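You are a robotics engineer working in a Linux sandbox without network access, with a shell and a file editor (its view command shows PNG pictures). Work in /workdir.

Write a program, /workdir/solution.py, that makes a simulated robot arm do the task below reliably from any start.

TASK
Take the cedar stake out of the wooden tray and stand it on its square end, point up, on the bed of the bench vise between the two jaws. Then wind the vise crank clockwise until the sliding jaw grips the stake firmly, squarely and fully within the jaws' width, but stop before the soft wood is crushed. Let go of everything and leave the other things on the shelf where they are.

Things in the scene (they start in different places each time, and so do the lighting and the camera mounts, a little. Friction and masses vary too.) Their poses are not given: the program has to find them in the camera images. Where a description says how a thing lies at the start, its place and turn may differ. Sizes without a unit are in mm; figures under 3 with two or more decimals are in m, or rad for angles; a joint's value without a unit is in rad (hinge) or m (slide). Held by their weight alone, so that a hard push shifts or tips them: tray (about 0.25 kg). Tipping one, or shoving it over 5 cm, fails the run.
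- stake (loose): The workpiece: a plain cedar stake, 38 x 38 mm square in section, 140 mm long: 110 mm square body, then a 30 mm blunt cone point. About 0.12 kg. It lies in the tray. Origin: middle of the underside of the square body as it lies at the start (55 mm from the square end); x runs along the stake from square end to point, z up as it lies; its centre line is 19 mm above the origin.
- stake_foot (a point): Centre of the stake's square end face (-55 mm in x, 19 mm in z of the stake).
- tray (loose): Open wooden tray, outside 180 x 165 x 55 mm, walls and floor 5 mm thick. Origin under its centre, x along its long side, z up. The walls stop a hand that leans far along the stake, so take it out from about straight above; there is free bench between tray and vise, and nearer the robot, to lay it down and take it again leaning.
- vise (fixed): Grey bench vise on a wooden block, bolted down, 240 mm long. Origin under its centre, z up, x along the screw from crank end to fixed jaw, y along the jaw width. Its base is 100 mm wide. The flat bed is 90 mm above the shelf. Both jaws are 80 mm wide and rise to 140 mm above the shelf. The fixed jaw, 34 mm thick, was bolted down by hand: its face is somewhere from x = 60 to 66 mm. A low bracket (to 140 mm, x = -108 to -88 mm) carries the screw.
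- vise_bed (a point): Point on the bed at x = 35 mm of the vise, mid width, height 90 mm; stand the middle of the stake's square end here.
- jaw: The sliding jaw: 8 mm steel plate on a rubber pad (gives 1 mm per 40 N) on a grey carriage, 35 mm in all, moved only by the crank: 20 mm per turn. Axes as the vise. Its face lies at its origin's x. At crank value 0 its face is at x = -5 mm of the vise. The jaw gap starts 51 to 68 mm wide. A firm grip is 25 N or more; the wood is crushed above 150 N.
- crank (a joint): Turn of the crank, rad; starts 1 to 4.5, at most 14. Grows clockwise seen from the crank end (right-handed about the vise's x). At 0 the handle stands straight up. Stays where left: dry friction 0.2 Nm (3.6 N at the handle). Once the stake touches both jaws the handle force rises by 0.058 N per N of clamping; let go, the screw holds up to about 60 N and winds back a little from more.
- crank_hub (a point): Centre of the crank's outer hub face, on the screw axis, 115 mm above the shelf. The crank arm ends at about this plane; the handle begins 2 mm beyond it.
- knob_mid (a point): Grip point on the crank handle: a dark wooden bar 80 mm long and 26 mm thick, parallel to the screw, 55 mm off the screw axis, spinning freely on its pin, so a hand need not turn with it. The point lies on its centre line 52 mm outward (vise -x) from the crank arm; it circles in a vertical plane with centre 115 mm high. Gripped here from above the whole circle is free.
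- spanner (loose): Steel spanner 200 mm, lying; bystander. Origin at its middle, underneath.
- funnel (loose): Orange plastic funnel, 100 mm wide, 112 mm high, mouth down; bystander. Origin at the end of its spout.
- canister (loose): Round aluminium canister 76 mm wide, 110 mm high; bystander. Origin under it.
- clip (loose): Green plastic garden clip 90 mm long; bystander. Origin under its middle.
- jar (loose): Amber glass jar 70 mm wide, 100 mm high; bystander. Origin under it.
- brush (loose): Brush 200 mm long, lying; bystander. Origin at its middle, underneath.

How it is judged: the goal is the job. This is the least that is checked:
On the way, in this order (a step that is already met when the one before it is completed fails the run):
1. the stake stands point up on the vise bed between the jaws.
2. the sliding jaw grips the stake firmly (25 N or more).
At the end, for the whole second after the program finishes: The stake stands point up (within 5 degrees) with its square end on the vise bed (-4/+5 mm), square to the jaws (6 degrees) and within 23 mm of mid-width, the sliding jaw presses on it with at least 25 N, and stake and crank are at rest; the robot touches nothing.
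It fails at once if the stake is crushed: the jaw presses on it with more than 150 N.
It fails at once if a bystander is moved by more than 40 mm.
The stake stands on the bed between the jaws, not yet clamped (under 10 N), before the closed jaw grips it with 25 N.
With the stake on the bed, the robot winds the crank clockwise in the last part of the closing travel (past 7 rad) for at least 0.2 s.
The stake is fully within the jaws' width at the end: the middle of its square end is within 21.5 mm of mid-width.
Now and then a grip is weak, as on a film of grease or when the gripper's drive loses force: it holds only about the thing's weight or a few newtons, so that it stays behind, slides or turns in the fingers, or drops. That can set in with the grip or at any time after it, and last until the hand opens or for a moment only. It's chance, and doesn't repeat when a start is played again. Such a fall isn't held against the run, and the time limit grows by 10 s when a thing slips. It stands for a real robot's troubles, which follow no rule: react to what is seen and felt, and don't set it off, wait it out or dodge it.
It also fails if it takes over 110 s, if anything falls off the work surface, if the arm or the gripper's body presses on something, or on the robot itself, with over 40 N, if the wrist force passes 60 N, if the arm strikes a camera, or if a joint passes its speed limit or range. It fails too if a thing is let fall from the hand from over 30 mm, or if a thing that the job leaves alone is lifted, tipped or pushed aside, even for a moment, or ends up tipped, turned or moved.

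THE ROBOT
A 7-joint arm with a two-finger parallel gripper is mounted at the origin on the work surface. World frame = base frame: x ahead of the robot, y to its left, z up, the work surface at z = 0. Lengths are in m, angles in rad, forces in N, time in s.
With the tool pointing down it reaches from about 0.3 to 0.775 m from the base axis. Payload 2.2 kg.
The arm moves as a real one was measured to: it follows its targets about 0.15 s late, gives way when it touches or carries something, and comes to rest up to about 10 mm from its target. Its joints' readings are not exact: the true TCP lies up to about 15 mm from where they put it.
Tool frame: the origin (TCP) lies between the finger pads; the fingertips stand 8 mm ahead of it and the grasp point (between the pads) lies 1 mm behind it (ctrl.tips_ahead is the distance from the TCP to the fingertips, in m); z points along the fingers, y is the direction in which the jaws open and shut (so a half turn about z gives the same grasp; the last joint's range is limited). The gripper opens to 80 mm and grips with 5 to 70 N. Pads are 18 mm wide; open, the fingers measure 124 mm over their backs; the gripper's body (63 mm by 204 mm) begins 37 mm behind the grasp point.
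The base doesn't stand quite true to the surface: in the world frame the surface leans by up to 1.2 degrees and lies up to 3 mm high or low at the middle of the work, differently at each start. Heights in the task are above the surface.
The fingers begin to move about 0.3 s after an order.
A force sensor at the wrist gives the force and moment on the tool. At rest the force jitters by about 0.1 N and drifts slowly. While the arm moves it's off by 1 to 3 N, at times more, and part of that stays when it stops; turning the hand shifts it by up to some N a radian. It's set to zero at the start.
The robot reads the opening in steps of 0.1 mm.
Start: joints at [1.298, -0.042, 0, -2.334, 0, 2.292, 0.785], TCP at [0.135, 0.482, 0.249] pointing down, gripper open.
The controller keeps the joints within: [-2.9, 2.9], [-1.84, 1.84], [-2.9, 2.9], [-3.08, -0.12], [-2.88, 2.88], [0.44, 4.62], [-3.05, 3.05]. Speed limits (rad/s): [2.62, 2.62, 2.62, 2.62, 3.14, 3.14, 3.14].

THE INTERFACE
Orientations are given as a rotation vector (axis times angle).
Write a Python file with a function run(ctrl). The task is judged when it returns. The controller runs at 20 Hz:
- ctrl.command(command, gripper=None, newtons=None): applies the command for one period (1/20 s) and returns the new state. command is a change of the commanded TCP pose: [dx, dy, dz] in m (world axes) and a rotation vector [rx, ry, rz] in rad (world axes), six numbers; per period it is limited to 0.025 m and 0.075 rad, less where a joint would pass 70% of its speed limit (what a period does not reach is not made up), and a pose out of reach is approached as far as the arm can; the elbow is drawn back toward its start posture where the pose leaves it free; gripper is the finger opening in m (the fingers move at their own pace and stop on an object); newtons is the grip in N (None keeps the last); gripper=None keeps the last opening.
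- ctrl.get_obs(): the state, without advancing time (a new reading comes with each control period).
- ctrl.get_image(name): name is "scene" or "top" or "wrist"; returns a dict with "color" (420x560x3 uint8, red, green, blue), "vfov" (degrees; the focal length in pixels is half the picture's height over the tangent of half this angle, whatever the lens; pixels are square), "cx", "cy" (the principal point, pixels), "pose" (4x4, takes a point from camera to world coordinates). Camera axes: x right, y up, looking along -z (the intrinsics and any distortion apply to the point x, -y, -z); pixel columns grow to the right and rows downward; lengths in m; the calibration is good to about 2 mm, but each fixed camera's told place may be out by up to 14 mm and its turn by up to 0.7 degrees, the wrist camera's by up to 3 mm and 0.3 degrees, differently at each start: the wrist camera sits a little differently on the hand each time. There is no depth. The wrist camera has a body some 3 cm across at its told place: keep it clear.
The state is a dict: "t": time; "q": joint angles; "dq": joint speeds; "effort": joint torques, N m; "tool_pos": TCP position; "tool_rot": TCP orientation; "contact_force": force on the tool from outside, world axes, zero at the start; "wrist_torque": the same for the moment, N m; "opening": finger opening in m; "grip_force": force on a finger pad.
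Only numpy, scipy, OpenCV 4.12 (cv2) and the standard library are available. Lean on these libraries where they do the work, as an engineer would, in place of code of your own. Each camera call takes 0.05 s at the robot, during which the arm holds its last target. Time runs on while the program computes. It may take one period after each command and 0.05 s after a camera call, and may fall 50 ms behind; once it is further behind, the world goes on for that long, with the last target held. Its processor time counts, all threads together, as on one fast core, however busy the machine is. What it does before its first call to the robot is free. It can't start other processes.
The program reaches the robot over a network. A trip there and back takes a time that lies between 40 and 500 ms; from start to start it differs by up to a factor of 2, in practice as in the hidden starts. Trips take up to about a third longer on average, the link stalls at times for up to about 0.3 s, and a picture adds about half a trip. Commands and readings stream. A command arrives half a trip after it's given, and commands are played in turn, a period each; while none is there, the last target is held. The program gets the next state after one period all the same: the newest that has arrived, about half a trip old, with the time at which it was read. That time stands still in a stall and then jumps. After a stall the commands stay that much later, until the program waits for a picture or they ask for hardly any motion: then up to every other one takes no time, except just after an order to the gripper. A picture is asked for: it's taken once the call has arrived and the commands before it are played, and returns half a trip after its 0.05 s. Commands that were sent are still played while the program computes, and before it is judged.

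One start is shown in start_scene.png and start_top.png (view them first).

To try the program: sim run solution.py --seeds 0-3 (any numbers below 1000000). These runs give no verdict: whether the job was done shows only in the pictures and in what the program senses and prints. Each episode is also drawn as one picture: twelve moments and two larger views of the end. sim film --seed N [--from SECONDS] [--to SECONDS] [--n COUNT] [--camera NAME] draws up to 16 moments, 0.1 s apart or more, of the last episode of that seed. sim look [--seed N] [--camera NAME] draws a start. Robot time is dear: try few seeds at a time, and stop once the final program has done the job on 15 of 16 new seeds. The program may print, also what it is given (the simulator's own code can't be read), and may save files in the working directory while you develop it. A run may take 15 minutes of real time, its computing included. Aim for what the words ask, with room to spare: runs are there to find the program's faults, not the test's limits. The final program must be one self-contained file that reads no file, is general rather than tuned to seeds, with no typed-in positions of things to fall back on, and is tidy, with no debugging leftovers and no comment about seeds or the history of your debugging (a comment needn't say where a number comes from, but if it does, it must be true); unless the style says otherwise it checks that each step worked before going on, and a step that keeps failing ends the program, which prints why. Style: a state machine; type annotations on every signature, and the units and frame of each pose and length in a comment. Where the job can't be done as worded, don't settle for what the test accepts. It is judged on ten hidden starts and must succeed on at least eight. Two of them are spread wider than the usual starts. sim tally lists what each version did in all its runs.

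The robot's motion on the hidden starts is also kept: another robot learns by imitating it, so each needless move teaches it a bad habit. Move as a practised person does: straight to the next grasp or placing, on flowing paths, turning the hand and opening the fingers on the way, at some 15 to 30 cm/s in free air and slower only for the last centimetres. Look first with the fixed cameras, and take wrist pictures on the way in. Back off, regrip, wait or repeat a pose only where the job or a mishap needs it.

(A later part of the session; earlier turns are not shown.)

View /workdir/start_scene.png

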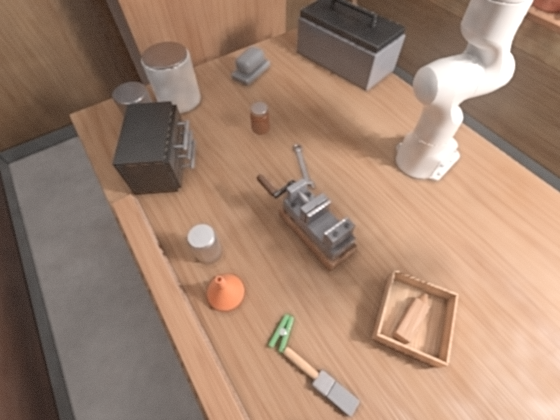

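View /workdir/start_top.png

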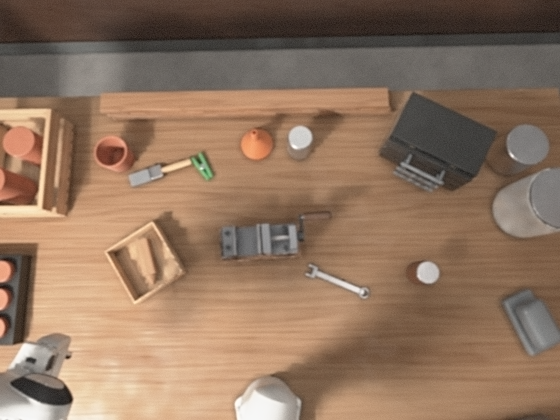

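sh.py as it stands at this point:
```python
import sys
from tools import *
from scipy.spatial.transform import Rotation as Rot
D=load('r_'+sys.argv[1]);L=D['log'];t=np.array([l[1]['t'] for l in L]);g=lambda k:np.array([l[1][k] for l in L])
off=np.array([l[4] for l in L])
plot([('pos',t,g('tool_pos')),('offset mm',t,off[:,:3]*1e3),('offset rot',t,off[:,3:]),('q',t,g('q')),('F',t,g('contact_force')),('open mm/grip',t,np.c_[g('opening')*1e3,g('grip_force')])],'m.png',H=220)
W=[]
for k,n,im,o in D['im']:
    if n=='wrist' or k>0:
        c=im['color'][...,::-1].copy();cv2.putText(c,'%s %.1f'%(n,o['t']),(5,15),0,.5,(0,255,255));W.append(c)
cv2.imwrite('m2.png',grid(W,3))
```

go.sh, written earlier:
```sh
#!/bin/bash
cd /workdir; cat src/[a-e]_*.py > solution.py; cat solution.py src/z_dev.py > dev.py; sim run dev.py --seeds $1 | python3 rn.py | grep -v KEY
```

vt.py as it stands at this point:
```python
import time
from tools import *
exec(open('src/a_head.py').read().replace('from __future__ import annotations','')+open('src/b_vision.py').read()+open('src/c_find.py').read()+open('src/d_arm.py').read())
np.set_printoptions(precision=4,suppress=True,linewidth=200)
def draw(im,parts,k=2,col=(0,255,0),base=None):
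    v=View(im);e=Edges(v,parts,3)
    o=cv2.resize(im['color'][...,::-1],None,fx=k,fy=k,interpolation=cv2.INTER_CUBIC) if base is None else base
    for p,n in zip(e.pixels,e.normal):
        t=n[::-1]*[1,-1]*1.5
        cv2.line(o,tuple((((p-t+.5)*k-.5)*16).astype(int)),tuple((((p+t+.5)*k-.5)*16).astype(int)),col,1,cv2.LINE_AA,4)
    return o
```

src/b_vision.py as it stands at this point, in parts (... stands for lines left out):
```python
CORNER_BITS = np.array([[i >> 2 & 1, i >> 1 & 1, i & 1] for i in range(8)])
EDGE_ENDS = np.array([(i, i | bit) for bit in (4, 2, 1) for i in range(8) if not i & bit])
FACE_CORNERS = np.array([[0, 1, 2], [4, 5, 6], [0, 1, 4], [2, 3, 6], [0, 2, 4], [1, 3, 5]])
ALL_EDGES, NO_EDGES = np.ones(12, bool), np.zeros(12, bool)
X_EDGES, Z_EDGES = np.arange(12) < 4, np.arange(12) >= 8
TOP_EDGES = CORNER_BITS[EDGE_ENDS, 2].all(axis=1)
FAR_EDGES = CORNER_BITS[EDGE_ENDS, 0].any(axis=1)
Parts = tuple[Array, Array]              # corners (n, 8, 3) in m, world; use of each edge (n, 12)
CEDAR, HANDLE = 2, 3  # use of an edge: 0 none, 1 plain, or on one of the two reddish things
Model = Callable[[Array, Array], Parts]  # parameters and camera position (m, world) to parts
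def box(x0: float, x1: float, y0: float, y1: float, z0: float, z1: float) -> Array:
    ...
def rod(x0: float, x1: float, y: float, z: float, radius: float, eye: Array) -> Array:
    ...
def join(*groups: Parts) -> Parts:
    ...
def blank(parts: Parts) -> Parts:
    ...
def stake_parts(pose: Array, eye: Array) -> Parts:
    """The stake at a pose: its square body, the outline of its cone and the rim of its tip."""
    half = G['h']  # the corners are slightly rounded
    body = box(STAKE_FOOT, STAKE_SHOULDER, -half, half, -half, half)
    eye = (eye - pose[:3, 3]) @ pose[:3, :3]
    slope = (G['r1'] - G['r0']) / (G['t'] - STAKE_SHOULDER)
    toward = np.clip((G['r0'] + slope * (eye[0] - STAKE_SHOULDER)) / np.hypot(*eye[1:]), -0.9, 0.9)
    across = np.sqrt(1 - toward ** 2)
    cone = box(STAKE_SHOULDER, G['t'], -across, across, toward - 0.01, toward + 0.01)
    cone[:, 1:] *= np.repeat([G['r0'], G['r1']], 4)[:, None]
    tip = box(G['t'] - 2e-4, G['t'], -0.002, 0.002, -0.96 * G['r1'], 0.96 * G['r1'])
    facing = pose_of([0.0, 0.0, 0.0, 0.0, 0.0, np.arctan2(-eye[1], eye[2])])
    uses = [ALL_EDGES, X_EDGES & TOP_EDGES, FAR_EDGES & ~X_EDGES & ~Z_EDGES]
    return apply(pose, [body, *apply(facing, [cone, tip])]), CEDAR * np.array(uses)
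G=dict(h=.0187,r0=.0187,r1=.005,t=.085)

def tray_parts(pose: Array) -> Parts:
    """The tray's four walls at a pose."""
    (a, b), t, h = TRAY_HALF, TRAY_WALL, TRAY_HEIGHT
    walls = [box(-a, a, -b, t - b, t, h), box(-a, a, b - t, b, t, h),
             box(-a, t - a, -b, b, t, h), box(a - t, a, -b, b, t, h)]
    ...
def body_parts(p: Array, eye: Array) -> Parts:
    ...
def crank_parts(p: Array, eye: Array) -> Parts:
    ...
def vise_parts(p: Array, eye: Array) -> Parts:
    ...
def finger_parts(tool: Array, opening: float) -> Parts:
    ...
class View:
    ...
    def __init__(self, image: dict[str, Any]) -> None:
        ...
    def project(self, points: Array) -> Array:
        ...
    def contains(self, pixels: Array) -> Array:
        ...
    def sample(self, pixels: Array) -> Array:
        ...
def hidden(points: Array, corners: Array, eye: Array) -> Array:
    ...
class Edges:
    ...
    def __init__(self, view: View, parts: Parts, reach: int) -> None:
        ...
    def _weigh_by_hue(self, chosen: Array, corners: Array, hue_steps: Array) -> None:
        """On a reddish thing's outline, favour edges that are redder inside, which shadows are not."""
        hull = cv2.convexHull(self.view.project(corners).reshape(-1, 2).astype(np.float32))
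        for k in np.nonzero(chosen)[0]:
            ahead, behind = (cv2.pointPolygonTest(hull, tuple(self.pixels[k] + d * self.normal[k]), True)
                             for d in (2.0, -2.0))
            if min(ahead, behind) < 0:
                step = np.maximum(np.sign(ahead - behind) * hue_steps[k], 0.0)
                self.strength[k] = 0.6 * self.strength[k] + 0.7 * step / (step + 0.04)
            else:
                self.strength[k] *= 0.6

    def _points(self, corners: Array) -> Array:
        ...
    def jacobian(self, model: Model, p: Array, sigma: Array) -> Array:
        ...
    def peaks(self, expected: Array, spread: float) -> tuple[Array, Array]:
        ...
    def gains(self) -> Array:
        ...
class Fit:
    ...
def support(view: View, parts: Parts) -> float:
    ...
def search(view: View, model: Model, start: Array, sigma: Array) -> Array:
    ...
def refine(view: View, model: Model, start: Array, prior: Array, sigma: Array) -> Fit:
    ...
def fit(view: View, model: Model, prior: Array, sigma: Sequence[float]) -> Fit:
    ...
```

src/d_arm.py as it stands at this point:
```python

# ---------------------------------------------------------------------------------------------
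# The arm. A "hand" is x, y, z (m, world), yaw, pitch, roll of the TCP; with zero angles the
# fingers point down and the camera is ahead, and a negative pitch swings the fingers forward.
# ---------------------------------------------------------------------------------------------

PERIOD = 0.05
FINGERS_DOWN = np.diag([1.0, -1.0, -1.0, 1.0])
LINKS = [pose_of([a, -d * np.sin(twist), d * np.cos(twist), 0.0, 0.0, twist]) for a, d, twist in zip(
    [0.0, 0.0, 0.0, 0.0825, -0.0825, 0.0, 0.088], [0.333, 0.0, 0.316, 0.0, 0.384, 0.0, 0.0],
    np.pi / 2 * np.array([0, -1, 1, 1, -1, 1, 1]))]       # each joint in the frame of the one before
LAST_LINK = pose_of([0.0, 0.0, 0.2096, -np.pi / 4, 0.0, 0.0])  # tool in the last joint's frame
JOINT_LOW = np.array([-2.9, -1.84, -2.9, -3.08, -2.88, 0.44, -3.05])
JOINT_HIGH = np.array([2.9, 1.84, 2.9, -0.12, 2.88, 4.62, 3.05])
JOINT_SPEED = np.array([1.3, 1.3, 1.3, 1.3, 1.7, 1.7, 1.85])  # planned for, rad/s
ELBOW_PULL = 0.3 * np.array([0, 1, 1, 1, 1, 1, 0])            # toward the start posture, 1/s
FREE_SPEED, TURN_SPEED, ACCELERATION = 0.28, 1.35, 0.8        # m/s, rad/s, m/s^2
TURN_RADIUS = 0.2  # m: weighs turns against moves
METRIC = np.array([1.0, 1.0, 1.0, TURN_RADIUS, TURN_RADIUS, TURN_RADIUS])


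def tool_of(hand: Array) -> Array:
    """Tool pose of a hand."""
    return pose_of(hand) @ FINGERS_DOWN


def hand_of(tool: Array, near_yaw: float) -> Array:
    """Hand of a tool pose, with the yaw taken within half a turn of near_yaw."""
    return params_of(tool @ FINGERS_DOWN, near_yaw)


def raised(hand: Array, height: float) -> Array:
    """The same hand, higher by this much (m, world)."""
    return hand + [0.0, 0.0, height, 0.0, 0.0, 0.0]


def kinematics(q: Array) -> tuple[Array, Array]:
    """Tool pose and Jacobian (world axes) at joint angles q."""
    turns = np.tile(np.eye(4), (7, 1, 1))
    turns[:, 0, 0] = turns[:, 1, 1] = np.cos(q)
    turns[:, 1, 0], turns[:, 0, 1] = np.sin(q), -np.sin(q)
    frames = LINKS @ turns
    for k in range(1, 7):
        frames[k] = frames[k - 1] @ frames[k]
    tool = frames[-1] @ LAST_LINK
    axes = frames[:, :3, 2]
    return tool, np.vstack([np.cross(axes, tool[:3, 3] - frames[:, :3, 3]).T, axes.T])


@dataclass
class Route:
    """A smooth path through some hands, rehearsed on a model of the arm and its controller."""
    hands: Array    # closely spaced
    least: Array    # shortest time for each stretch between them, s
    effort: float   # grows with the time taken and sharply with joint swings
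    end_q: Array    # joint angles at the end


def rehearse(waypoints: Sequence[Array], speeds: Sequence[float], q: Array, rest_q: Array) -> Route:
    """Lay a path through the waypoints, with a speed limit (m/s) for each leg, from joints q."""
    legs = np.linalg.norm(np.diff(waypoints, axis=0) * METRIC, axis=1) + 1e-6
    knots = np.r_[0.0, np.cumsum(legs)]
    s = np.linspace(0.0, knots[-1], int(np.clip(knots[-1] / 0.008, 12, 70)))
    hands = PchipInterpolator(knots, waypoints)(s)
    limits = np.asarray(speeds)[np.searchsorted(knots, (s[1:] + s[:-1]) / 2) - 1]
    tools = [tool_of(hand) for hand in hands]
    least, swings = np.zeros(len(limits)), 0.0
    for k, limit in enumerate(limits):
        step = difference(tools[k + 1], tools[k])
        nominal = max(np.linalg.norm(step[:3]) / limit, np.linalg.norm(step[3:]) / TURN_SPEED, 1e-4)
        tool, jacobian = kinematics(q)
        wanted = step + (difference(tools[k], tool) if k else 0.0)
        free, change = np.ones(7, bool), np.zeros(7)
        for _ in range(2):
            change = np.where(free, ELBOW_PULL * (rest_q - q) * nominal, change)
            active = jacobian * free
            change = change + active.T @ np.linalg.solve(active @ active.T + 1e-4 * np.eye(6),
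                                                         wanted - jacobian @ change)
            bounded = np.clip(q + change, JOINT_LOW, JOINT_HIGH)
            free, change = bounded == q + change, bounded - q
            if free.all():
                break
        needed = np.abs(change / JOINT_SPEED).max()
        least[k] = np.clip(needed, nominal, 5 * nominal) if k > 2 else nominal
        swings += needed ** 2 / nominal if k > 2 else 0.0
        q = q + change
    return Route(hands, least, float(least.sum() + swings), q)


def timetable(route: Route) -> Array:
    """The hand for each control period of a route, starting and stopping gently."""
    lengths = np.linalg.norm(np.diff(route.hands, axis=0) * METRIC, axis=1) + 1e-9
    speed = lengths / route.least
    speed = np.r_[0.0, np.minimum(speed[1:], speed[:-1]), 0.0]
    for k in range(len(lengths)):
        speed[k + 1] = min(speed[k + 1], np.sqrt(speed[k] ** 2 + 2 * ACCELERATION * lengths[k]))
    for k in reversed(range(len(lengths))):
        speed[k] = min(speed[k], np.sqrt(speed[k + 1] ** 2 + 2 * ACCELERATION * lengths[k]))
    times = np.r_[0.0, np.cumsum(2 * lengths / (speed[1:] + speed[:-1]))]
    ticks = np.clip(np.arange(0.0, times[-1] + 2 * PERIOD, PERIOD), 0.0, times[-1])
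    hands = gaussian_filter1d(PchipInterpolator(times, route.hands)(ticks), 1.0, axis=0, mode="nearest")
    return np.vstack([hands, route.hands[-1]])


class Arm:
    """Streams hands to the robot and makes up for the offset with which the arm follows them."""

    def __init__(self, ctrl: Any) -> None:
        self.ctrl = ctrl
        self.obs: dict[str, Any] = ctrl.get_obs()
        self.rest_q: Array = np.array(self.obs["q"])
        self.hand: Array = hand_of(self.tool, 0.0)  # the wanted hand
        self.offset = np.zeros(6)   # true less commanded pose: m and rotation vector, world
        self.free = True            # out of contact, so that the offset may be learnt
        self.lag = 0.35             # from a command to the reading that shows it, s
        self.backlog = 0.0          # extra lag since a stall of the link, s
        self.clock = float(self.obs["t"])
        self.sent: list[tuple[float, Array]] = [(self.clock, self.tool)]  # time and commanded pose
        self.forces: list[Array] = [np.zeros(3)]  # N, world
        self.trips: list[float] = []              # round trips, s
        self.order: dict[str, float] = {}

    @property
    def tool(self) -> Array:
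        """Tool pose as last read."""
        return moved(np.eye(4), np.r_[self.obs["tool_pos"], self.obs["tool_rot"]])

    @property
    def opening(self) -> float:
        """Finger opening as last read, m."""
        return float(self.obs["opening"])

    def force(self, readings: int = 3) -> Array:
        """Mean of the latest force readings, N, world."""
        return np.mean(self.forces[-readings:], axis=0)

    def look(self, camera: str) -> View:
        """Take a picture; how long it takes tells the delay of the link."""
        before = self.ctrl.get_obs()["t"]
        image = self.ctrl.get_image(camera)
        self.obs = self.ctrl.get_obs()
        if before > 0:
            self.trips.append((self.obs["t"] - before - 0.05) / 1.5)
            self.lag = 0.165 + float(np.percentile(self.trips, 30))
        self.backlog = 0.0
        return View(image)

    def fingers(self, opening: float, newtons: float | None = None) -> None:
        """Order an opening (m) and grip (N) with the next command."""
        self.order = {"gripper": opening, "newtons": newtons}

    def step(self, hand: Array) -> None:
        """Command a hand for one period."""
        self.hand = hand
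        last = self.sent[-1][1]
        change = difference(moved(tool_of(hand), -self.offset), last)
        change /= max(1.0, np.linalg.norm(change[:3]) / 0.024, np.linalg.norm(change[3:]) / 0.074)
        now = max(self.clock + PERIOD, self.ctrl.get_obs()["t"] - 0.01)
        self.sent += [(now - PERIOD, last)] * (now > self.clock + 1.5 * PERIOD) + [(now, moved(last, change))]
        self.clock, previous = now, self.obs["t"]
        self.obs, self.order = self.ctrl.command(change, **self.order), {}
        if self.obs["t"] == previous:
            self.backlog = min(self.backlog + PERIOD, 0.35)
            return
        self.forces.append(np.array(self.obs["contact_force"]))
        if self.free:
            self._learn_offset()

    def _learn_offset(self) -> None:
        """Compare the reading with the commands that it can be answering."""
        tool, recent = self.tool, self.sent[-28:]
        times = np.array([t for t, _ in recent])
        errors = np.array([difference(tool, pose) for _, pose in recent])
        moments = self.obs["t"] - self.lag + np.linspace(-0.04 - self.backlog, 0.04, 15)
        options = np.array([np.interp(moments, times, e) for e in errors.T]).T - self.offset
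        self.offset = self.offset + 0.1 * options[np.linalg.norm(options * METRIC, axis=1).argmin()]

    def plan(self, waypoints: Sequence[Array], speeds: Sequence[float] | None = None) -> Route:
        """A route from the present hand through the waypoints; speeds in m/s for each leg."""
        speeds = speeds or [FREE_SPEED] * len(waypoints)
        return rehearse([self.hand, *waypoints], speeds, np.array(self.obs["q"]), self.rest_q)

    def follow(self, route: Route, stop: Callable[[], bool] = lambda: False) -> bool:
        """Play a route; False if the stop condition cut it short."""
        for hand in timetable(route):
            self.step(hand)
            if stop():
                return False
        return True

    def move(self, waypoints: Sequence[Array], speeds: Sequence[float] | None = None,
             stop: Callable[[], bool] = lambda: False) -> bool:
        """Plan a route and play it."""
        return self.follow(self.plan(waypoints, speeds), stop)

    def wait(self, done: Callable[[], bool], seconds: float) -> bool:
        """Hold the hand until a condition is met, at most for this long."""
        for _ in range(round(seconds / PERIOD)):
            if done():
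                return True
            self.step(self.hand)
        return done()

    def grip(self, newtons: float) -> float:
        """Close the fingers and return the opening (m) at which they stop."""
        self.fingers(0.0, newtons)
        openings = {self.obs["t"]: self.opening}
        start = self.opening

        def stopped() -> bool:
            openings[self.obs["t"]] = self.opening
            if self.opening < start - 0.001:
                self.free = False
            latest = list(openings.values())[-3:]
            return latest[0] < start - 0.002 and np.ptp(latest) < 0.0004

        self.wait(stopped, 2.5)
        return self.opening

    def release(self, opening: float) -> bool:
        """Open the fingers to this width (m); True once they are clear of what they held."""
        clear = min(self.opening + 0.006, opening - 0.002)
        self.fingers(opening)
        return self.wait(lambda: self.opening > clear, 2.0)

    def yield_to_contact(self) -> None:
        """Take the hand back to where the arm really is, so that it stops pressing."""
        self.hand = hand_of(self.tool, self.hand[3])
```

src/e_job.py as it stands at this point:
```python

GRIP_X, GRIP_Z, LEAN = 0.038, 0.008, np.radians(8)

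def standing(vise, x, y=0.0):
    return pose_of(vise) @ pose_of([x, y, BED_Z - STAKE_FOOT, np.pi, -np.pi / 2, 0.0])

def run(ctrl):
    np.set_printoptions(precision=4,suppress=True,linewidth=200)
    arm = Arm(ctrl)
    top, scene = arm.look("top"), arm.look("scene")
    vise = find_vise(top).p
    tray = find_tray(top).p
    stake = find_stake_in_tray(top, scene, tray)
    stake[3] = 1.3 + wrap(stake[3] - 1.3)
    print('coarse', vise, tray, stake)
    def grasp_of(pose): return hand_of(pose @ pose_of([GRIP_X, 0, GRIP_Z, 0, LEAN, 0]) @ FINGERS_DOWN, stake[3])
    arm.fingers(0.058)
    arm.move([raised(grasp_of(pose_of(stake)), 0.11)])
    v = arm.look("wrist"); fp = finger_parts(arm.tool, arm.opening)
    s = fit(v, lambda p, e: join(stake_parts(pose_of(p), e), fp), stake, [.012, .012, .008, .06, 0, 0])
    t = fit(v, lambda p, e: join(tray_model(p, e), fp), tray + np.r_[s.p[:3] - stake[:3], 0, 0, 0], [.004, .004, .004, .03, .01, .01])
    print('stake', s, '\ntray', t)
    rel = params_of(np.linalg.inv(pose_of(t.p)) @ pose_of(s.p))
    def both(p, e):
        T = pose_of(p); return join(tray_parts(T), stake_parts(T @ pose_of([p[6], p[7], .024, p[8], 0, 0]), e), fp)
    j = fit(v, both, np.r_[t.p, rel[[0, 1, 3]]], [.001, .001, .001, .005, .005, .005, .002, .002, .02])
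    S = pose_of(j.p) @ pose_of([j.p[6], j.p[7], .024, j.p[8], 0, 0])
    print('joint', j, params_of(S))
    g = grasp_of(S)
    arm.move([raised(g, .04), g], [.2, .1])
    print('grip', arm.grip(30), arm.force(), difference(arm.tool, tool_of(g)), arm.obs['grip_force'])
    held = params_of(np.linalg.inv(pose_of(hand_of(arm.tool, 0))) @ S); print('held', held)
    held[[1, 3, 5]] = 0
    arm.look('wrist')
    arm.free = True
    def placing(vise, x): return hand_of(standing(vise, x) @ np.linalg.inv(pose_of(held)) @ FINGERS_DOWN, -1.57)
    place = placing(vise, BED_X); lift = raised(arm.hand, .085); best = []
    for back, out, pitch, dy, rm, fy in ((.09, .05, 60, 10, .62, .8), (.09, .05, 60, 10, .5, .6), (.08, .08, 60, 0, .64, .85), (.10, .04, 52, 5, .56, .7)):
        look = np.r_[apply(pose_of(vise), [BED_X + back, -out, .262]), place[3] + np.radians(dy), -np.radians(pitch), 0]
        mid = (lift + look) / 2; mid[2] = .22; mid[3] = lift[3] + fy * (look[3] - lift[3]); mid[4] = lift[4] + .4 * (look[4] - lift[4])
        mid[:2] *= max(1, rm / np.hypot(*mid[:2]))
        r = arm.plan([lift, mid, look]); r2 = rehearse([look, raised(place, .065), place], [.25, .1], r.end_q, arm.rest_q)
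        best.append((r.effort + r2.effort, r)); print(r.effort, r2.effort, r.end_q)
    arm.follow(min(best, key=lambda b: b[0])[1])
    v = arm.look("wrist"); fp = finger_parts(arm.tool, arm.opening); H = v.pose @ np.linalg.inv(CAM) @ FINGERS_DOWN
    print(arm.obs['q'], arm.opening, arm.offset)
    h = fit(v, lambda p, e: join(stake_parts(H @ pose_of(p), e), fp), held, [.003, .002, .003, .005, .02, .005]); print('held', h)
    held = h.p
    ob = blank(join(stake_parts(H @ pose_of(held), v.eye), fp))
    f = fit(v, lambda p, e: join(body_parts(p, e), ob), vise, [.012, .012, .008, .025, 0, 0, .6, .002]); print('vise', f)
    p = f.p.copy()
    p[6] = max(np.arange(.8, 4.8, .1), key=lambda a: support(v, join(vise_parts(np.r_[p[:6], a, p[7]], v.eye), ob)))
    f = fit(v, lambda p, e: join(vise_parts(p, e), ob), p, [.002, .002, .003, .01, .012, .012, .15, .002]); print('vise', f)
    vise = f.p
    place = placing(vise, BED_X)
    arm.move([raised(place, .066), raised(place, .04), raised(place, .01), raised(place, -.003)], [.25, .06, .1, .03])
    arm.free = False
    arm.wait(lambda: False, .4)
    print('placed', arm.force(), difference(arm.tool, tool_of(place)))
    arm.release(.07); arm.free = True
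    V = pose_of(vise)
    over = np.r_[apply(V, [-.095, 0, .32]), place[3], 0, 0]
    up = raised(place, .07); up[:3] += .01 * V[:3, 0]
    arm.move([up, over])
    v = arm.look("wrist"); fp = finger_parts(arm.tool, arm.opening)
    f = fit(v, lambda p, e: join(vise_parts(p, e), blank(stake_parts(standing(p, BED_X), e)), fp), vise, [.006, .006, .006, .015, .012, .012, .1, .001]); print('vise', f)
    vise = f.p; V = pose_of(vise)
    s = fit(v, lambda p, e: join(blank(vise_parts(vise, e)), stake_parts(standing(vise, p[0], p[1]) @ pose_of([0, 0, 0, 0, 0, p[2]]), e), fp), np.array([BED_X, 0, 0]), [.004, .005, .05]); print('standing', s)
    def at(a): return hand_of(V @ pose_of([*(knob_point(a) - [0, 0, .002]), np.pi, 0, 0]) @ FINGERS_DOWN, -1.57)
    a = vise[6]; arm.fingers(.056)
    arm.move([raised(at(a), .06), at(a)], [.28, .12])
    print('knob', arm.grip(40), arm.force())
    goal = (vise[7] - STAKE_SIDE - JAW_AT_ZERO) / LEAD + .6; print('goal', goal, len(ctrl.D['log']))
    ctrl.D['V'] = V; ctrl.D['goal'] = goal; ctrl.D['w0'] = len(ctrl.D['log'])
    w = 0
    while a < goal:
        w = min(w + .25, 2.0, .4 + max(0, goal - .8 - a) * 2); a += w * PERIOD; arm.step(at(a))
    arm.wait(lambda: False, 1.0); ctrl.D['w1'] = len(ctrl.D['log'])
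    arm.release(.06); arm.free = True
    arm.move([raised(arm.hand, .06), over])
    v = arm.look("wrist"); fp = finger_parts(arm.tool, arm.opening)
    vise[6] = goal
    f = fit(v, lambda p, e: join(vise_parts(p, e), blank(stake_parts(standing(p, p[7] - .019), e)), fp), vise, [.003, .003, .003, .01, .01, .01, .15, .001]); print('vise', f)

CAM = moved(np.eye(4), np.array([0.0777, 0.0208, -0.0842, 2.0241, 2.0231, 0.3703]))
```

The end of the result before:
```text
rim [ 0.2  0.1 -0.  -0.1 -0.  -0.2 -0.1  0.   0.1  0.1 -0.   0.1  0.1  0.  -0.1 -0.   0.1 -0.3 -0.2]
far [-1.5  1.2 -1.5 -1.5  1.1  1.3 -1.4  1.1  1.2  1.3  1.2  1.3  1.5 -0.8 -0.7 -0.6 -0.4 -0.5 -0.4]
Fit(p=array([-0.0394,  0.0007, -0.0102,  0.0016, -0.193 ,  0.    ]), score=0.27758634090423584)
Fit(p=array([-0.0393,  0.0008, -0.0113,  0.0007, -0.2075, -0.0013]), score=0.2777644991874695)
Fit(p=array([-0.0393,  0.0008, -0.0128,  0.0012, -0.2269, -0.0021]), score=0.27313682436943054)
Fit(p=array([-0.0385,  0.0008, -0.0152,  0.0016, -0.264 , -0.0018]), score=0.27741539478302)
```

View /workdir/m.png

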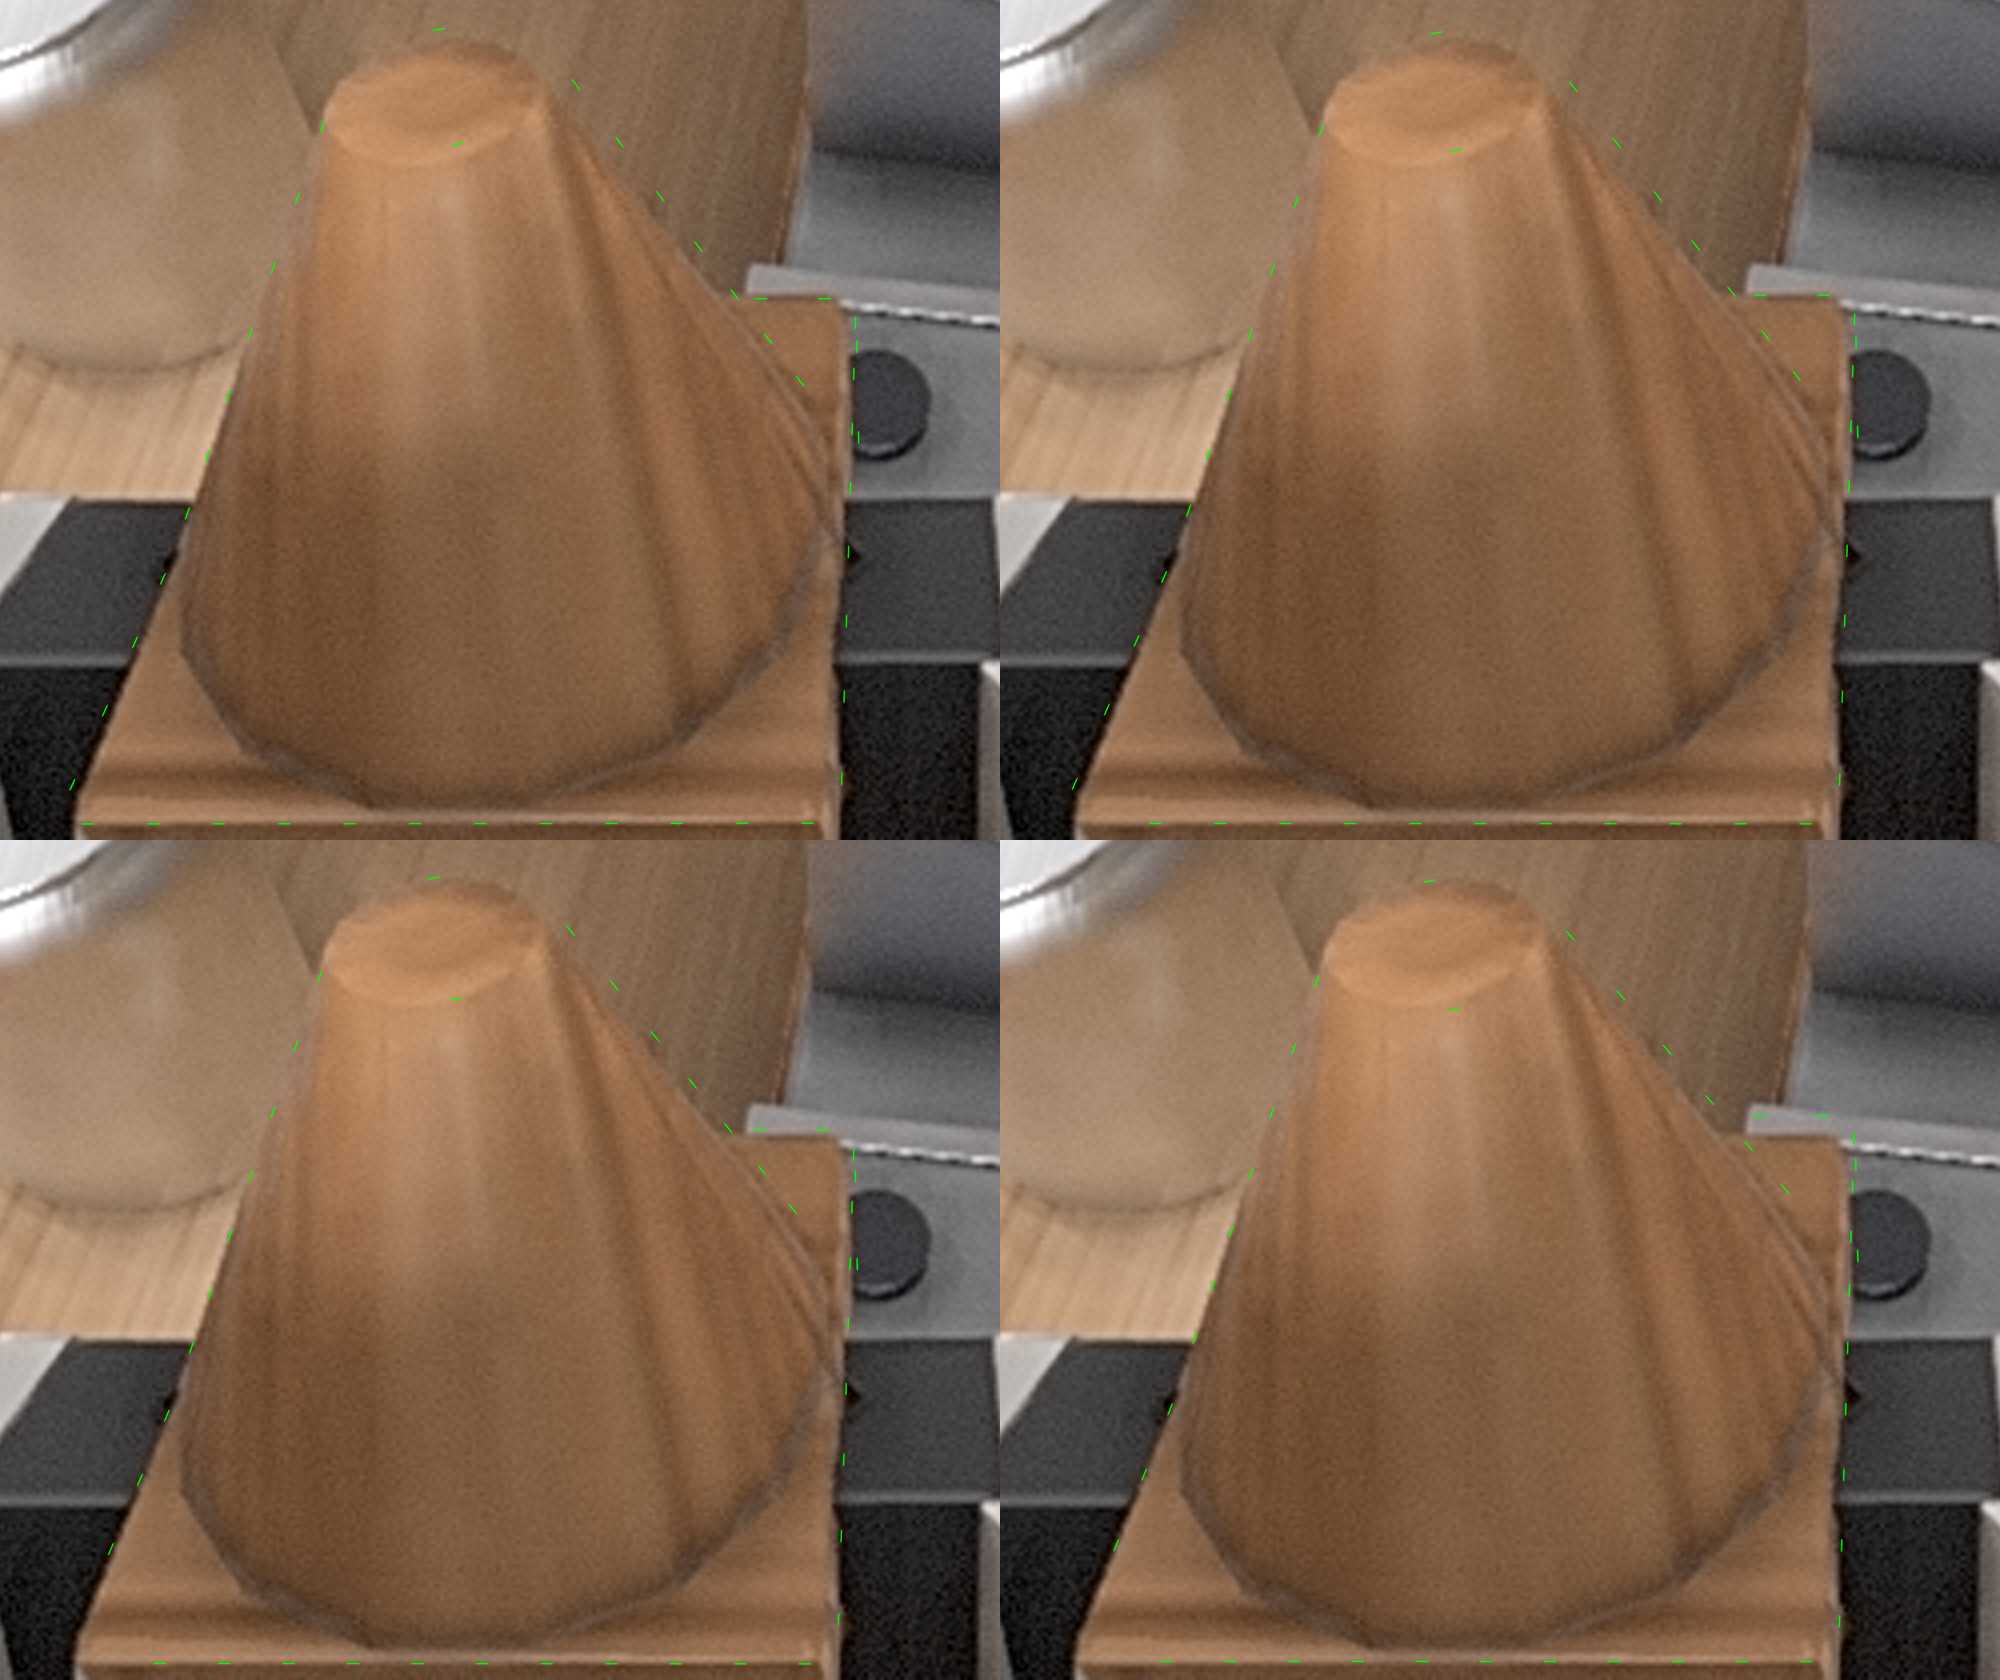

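```bash
cd /workdir; python3 - <<'E'
s=open('src/b_vision.py').read()
s=s.replace('''                step = np.maximum(np.sign(ahead - behind) * hue_steps[k], 0.0)
                self.strength[k] = 0.6 * self.strength[k] + 0.7 * step / (step + 0.04)
''','''                step = maximum_filter1d(np.maximum(np.sign(ahead - behind) * hue_steps[k], 0.0), 5)
                self.strength[k] *= 0.5 + 1.5 * gaussian_filter1d(step / (step + 0.04), 1.0)
''').replace("G=dict(h=.0187,r0=.0187,r1=.005,t=.085)","G=dict(h=.0187,r0=.0185,r1=.005,t=.085)")
open('src/b_vision.py','w').write(s)
s=open('src/d_arm.py').read()
a=s.index("    def _learn_offset");b=s.index("    def plan(")
s=s[:a]+'''    def _learn_offset(self) -> None:
        """Compare the reading with the commands that it can be answering; trust slow ones most."""
        tool, recent = self.tool, self.sent[-28:]
        times = np.array([t for t, _ in recent])
        errors = np.array([difference(tool, pose) for _, pose in recent])
        moments = self.obs["t"] - self.lag + np.linspace(-0.06 - self.backlog, 0.04, 15)
        options = np.array([np.interp(moments, times, e) for e in errors.T]).T - self.offset
        rate = (options[0] - options[-1]) / (moments[-1] - moments[0])
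        error = options[np.linalg.norm(options * METRIC, axis=1).argmin()]
        self.miss = error[:3] + np.cross(error[3:], tool[:3, :3] @ self.focus)
        haste = np.linalg.norm(rate[:3]) / 0.2 + np.linalg.norm(rate[3:]) / 0.25
        self.offset = self.offset + (0.02 + 0.15 / (1 + haste ** 2)) * np.r_[self.miss, error[3:]]

'''+s[b:]
s=s.replace('''        self.lag = 0.35 ''','''        self.focus = np.zeros(3)    # the point whose place matters most, m, tool
        self.miss = np.zeros(3)     # how far that point is off its path, m, world
        self.lag = 0.35 ''')
open('src/d_arm.py','w').write(s)
s=open('src/e_job.py').read()
s=s.replace("find_vise(top)","find_vise(top, scene)").replace("arm.grip(30)","arm.grip(70)")
s=s.replace("[.003, .002, .003, .005, .02, .005]); print('held', h)","[.003, .002, .003, .005, .008, .005]); print('held', h); ctrl.D['held']=held")
a=s.index("    f = fit(v, lambda p, e: join(body_parts(p, e), ob)");b=s.index("    arm.release(.07)")
s=s[:a]+'''    f = fit(v, lambda p, e: join(vise_parts(p, e), ob), vise, [.012, .012, .008, .025, 0, 0, 0, 0]); print('vise', f)
    f = fit(v, lambda p, e: join(vise_parts(p, e), ob), f.p, [.003, .003, .003, .01, .012, .012, .08, .002]); print('vise', f)
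    vise = f.p
    x = np.clip(BED_X, 0, vise[7] - .019 - min(.009, (vise[7] - JAW_AT_ZERO - LEAD * vise[6] - .038) / 2)); print('x', x)
    place = placing(vise, x)
    arm.focus = apply(FINGERS_DOWN @ pose_of(held), [STAKE_FOOT, 0, 0])
    f0 = arm.force(6)
    def pressed():
        if .04 < arm.tool[2, 3] - place[2] < .065: print(arm.miss * 1e3, end=' ')
        if arm.tool[2, 3] - place[2] < .012: arm.free = False
        return (arm.force(2) - f0)[2] > 5
    ok = arm.move([raised(place, .072), raised(place, .045), raised(place, .012), raised(place, -.004)], [.25, .05, .1, .04], pressed)
    arm.free = False; arm.focus = np.zeros(3)
    arm.wait(lambda: False, .5)
    print('placed', ok, arm.force(), difference(arm.tool, tool_of(place)))
    if arm.tool[2, 3] - place[2] > .02: return
'''+s[b:]
s=s.replace("    arm.wait(lambda: False, 1.0)","    arm.wait(lambda: False, 0.6)").replace("/ LEAD + .6","/ LEAD + .8").replace(".4 + max(0, goal - .8 - a) * 2",".6 + max(0, goal - 1.0 - a) * 2")
open('src/e_job.py','w').write(s)
E
./go.sh 24-25; python3 sh.py 24
```

View /workdir/m.png

View /workdir/m2.png

```text
seed 24: ran (27.61 s, 0.54 s of it while the program computed)
  peaks (forces smoothed over 0.04 s; joint_speed as a share of its limit): {'wrist_N': 22.83, 'joint_speed': 0.5}
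  printed:
    coarse [ 0.5851 -0.1185  0.      1.5746  0.      0.      4.34    0.0631] [ 0.4937  0.2853  0.     -0.0254  0.      0.    ] [0.4787 0.2883 0.024  0.2094 0.     0.    ]
    stake Fit(p=array([0.5007, 0.2727, 0.0332, 0.2356, 0.    , 0.    ]), score=0.46891698241233826) 
    tray Fit(p=array([ 0.5146,  0.2745,  0.0085, -0.005 , -0.0072,  0.0016]), score=0.2709530293941498)
    joint Fit(p=array([ 0.5148,  0.2744,  0.0087, -0.0068, -0.0103,  0.0031, -0.0147, -0.0019,  0.2407]), score=0.3287643790245056) [ 0.4998  0.2726  0.0325  0.2339 -0.0107  0.0006]
    grip 0.037594999999999996 [-0.4982  0.1817  2.7235] [0.0023 0.0019 0.0009 0.0038 0.0059 0.0031] 69.6583092212677
    held [-0.039  -0.0013 -0.0147 -0.0037 -0.1444 -0.0047]
    2.7242449195129064 1.2147389470948067 [ 0.9021  0.5374 -0.7472 -1.8502 -0.798   2.0449  2.8567]
    2.7204108428540676 1.2751202484360793 [ 0.8634  0.5208 -0.6999 -1.8476 -0.8251  2.0286  2.8708]
    2.821302602674434 1.3042901858162286 [ 0.8137  0.7168 -0.7379 -1.5939 -0.6036  1.8893  2.7916]
    2.6587366923519076 1.408876066632467 [ 0.8176  0.4827 -0.6497 -1.8239 -0.6827  1.9882  2.8325]
    [ 0.7862  0.4833 -0.6059 -1.8519 -0.8425  2.0083  2.8903] 0.037594999999999996 [ 0.0001  0.001  -0.0037  0.0172  0.0202  0.0233]
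    held Fit(p=array([-0.0391,  0.0009, -0.011 ,  0.002 , -0.1485,  0.0009]), score=0.24966217577457428)
    vise Fit(p=array([ 0.6135, -0.1438,  0.0122,  1.565 ,  0.    ,  0.    ,  4.34  ,  0.0631]), score=0.24015764892101288)
    vise Fit(p=array([ 0.61  , -0.1444,  0.0116,  1.5846,  0.0013, -0.0237,  4.276 ,  0.0646]), score=0.37673360109329224)
    x 0.035
    [-2.7252  4.3407 -1.917 ] [-2.2719  3.0017 -1.5825] [-1.8901  1.9063 -1.3431] [-1.6039  1.0659 -1.1724] [-1.3664  0.5078 -1.0323] [-1.1541  0.1377 -0.8949] [-0.9983 -0.3747 -0.7116] [-0.8616 -0.8586 -0.5306] [-1.0331 -0.8965 -0.2383] [-0.8134 -0.6512  0.0555] [-0.5183 -0.4677  0.1832] [-2.4751 -1.4831 -6.2461] [-2.9846 -0.5797 -6.5139] [-0.5035 -0.5662  1.7445] [-0.405   0.0347  1.8197] [-0.3486  0.1033  1.6747] [-0.2555  0.147   1.3194] [-0.2354 -0.345   0.9903] [-0.215  -0.4316  0.7985] [-0.1399 -0.4811  0.5759] [-0.1117 -0.3737  1.0608] [0.0112 0.5193 1.2271] placed True [-0.1486  0.423   1.1518] [-0.0001  0.      0.0001 -0.0123 -0.006  -0.0034]
    vise Fit(p=array([ 0.6025, -0.151 ,  0.005 ,  1.5757, -0.0047, -0.0231,  4.3013,  0.0648]), score=0.3490149974822998)
    standing Fit(p=array([ 0.028 , -0.0011,  0.003 ]), score=0.5385245680809021)
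    knob 0.025131999999999998 [-0.5762  1.1002 -0.1278]
    goal 10.805075999819005 303
    vise Fit(p=array([ 0.6036, -0.1543, -0.0001,  1.5717,  0.0003, -0.0213, 10.7261,  0.0651]), score=0.2557446360588074)
seed 25: ran (27.49 s, 0.49 s of it while the program computed)
  peaks (forces smoothed over 0.04 s; joint_speed as a share of its limit): {'wrist_N': 39.43, 'joint_speed': 0.54}
  printed:
    coarse [ 0.5142 -0.2106  0.      1.5202  0.      0.      2.18    0.0629] [0.5284 0.2631 0.     2.9129 0.     0.    ] [ 0.5074  0.2571  0.024  -0.1047  0.      0.    ]
    stake Fit(p=array([ 0.5341,  0.2705,  0.0296, -0.1601,  0.    ,  0.    ]), score=0.21864233911037445) 
    tray Fit(p=array([ 0.5537,  0.2708,  0.0044,  2.9193, -0.002 ,  0.0025]), score=0.3117482364177704)
    joint Fit(p=array([ 0.5537,  0.2707,  0.0044,  2.9198, -0.002 ,  0.0055,  0.0197,  0.0051, -3.0726]), score=0.277222216129303) [ 0.5335  0.2702  0.0284 -0.1528  0.0023 -0.0053]
    grip 0.037697999999999995 [-0.8972  0.235   2.9605] [ 0.0034  0.0025 -0.0014  0.0068  0.0061 -0.0058] 69.1196486836634
    held [-0.0395 -0.0033 -0.0125  0.0048 -0.1467 -0.0065]
    2.648241200128976 1.952118560750152 [ 0.8211  0.3067 -0.7599 -2.1198 -1.0216  2.0856  2.9763]
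    2.4837786971095728 1.864296971884626 [ 0.689   0.2766 -0.6152 -2.1152 -1.0631  2.0485  2.9962]
    2.715115936125486 1.8827817500454596 [ 0.7825  0.4956 -0.7776 -1.9125 -0.7865  1.9998  2.898 ]
    2.4635678119424775 2.970742115213606 [ 0.6628  0.2442 -0.5904 -2.0998 -0.8958  2.0378  2.937 ]
    [ 0.5784  0.2334 -0.4946 -2.1378 -1.0657  2.043   3.001 ] 0.037697999999999995 [ 0.0029  0.0001 -0.0034  0.0051  0.018   0.0137]
    held Fit(p=array([-0.0398,  0.0009, -0.0106,  0.0021, -0.1502,  0.0002]), score=0.2528579533100128)
    vise Fit(p=array([ 0.5348, -0.2085,  0.0135,  1.5263,  0.    ,  0.    ,  2.18  ,  0.0629]), score=0.38088297843933105)
    vise Fit(p=array([ 0.5341, -0.2105,  0.0122,  1.5288,  0.0063,  0.004 ,  2.2414,  0.0638]), score=0.39090296626091003)
    x 0.035
    [-6.3401  6.766  -2.1392] [-4.9135  5.0576 -1.488 ] [-3.9544  3.6241 -1.1065] [-3.2125  2.3249 -0.8525] [-2.6953  1.3384 -0.7711] [-2.2515  0.6036 -0.6729] [-2.0194 -0.1763 -0.4685] [-2.4319 -0.4426 -0.1521] [-2.9159 -0.3988  0.0115] [-3.0772 -1.0942 -0.0905] [-3.2734 -1.8795 -0.6048] [-3.4919 -1.8377 -1.2929] [-4.5413 -2.7532 -2.6765] [-5.6688 -1.9477 -4.3105] [-7.0223 -1.9083 -6.1806] [-7.4159 -1.5486 -6.9012] [-7.4569 -0.6216 -7.1375] [-7.5296 -0.4064 -6.9108] [-7.5682 -1.0753 -6.5673] [-6.9433  0.1166 -6.0549] [-5.9465  0.4928 -5.2304] [ 0.3214 -1.7671  0.1221] [ 0.8182 -0.8878  0.4296] [ 0.9218 -0.2349  0.731 ] [0.8313 0.1416 0.8596] [0.5259 0.2417 0.8271] [0.3014 0.3167 0.7187] [0.2248 0.0103 0.6473] [ 0.3909 -0.1817  0.8007] [ 0.7607 -0.2782  1.2476] [ 1.2282 -0.2389  2.0118] placed True [ 0.0239  0.0518 -0.7246] [-0.0001  0.0016 -0.0001 -0.02   -0.0036  0.0023]
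    vise Fit(p=array([ 0.5251, -0.2198,  0.0065,  1.5213,  0.0148,  0.0065,  2.2322,  0.0639]), score=0.3724862337112427)
    standing Fit(p=array([0.0352, 0.002 , 0.0126]), score=0.6017700433731079)
    knob 0.025235 [-16.5131   9.5886  21.4449]
    goal 10.496467949896342 299
    vise Fit(p=array([ 0.5264, -0.2216,  0.0065,  1.5211,  0.0186,  0.0044,  9.9278,  0.064 ]), score=0.31388363242149353)
seed 24 drawn, picture: /workdir/pics/film_41_24.png
seed 25 drawn, picture: /workdir/pics/film_41_25.png
2 run
```

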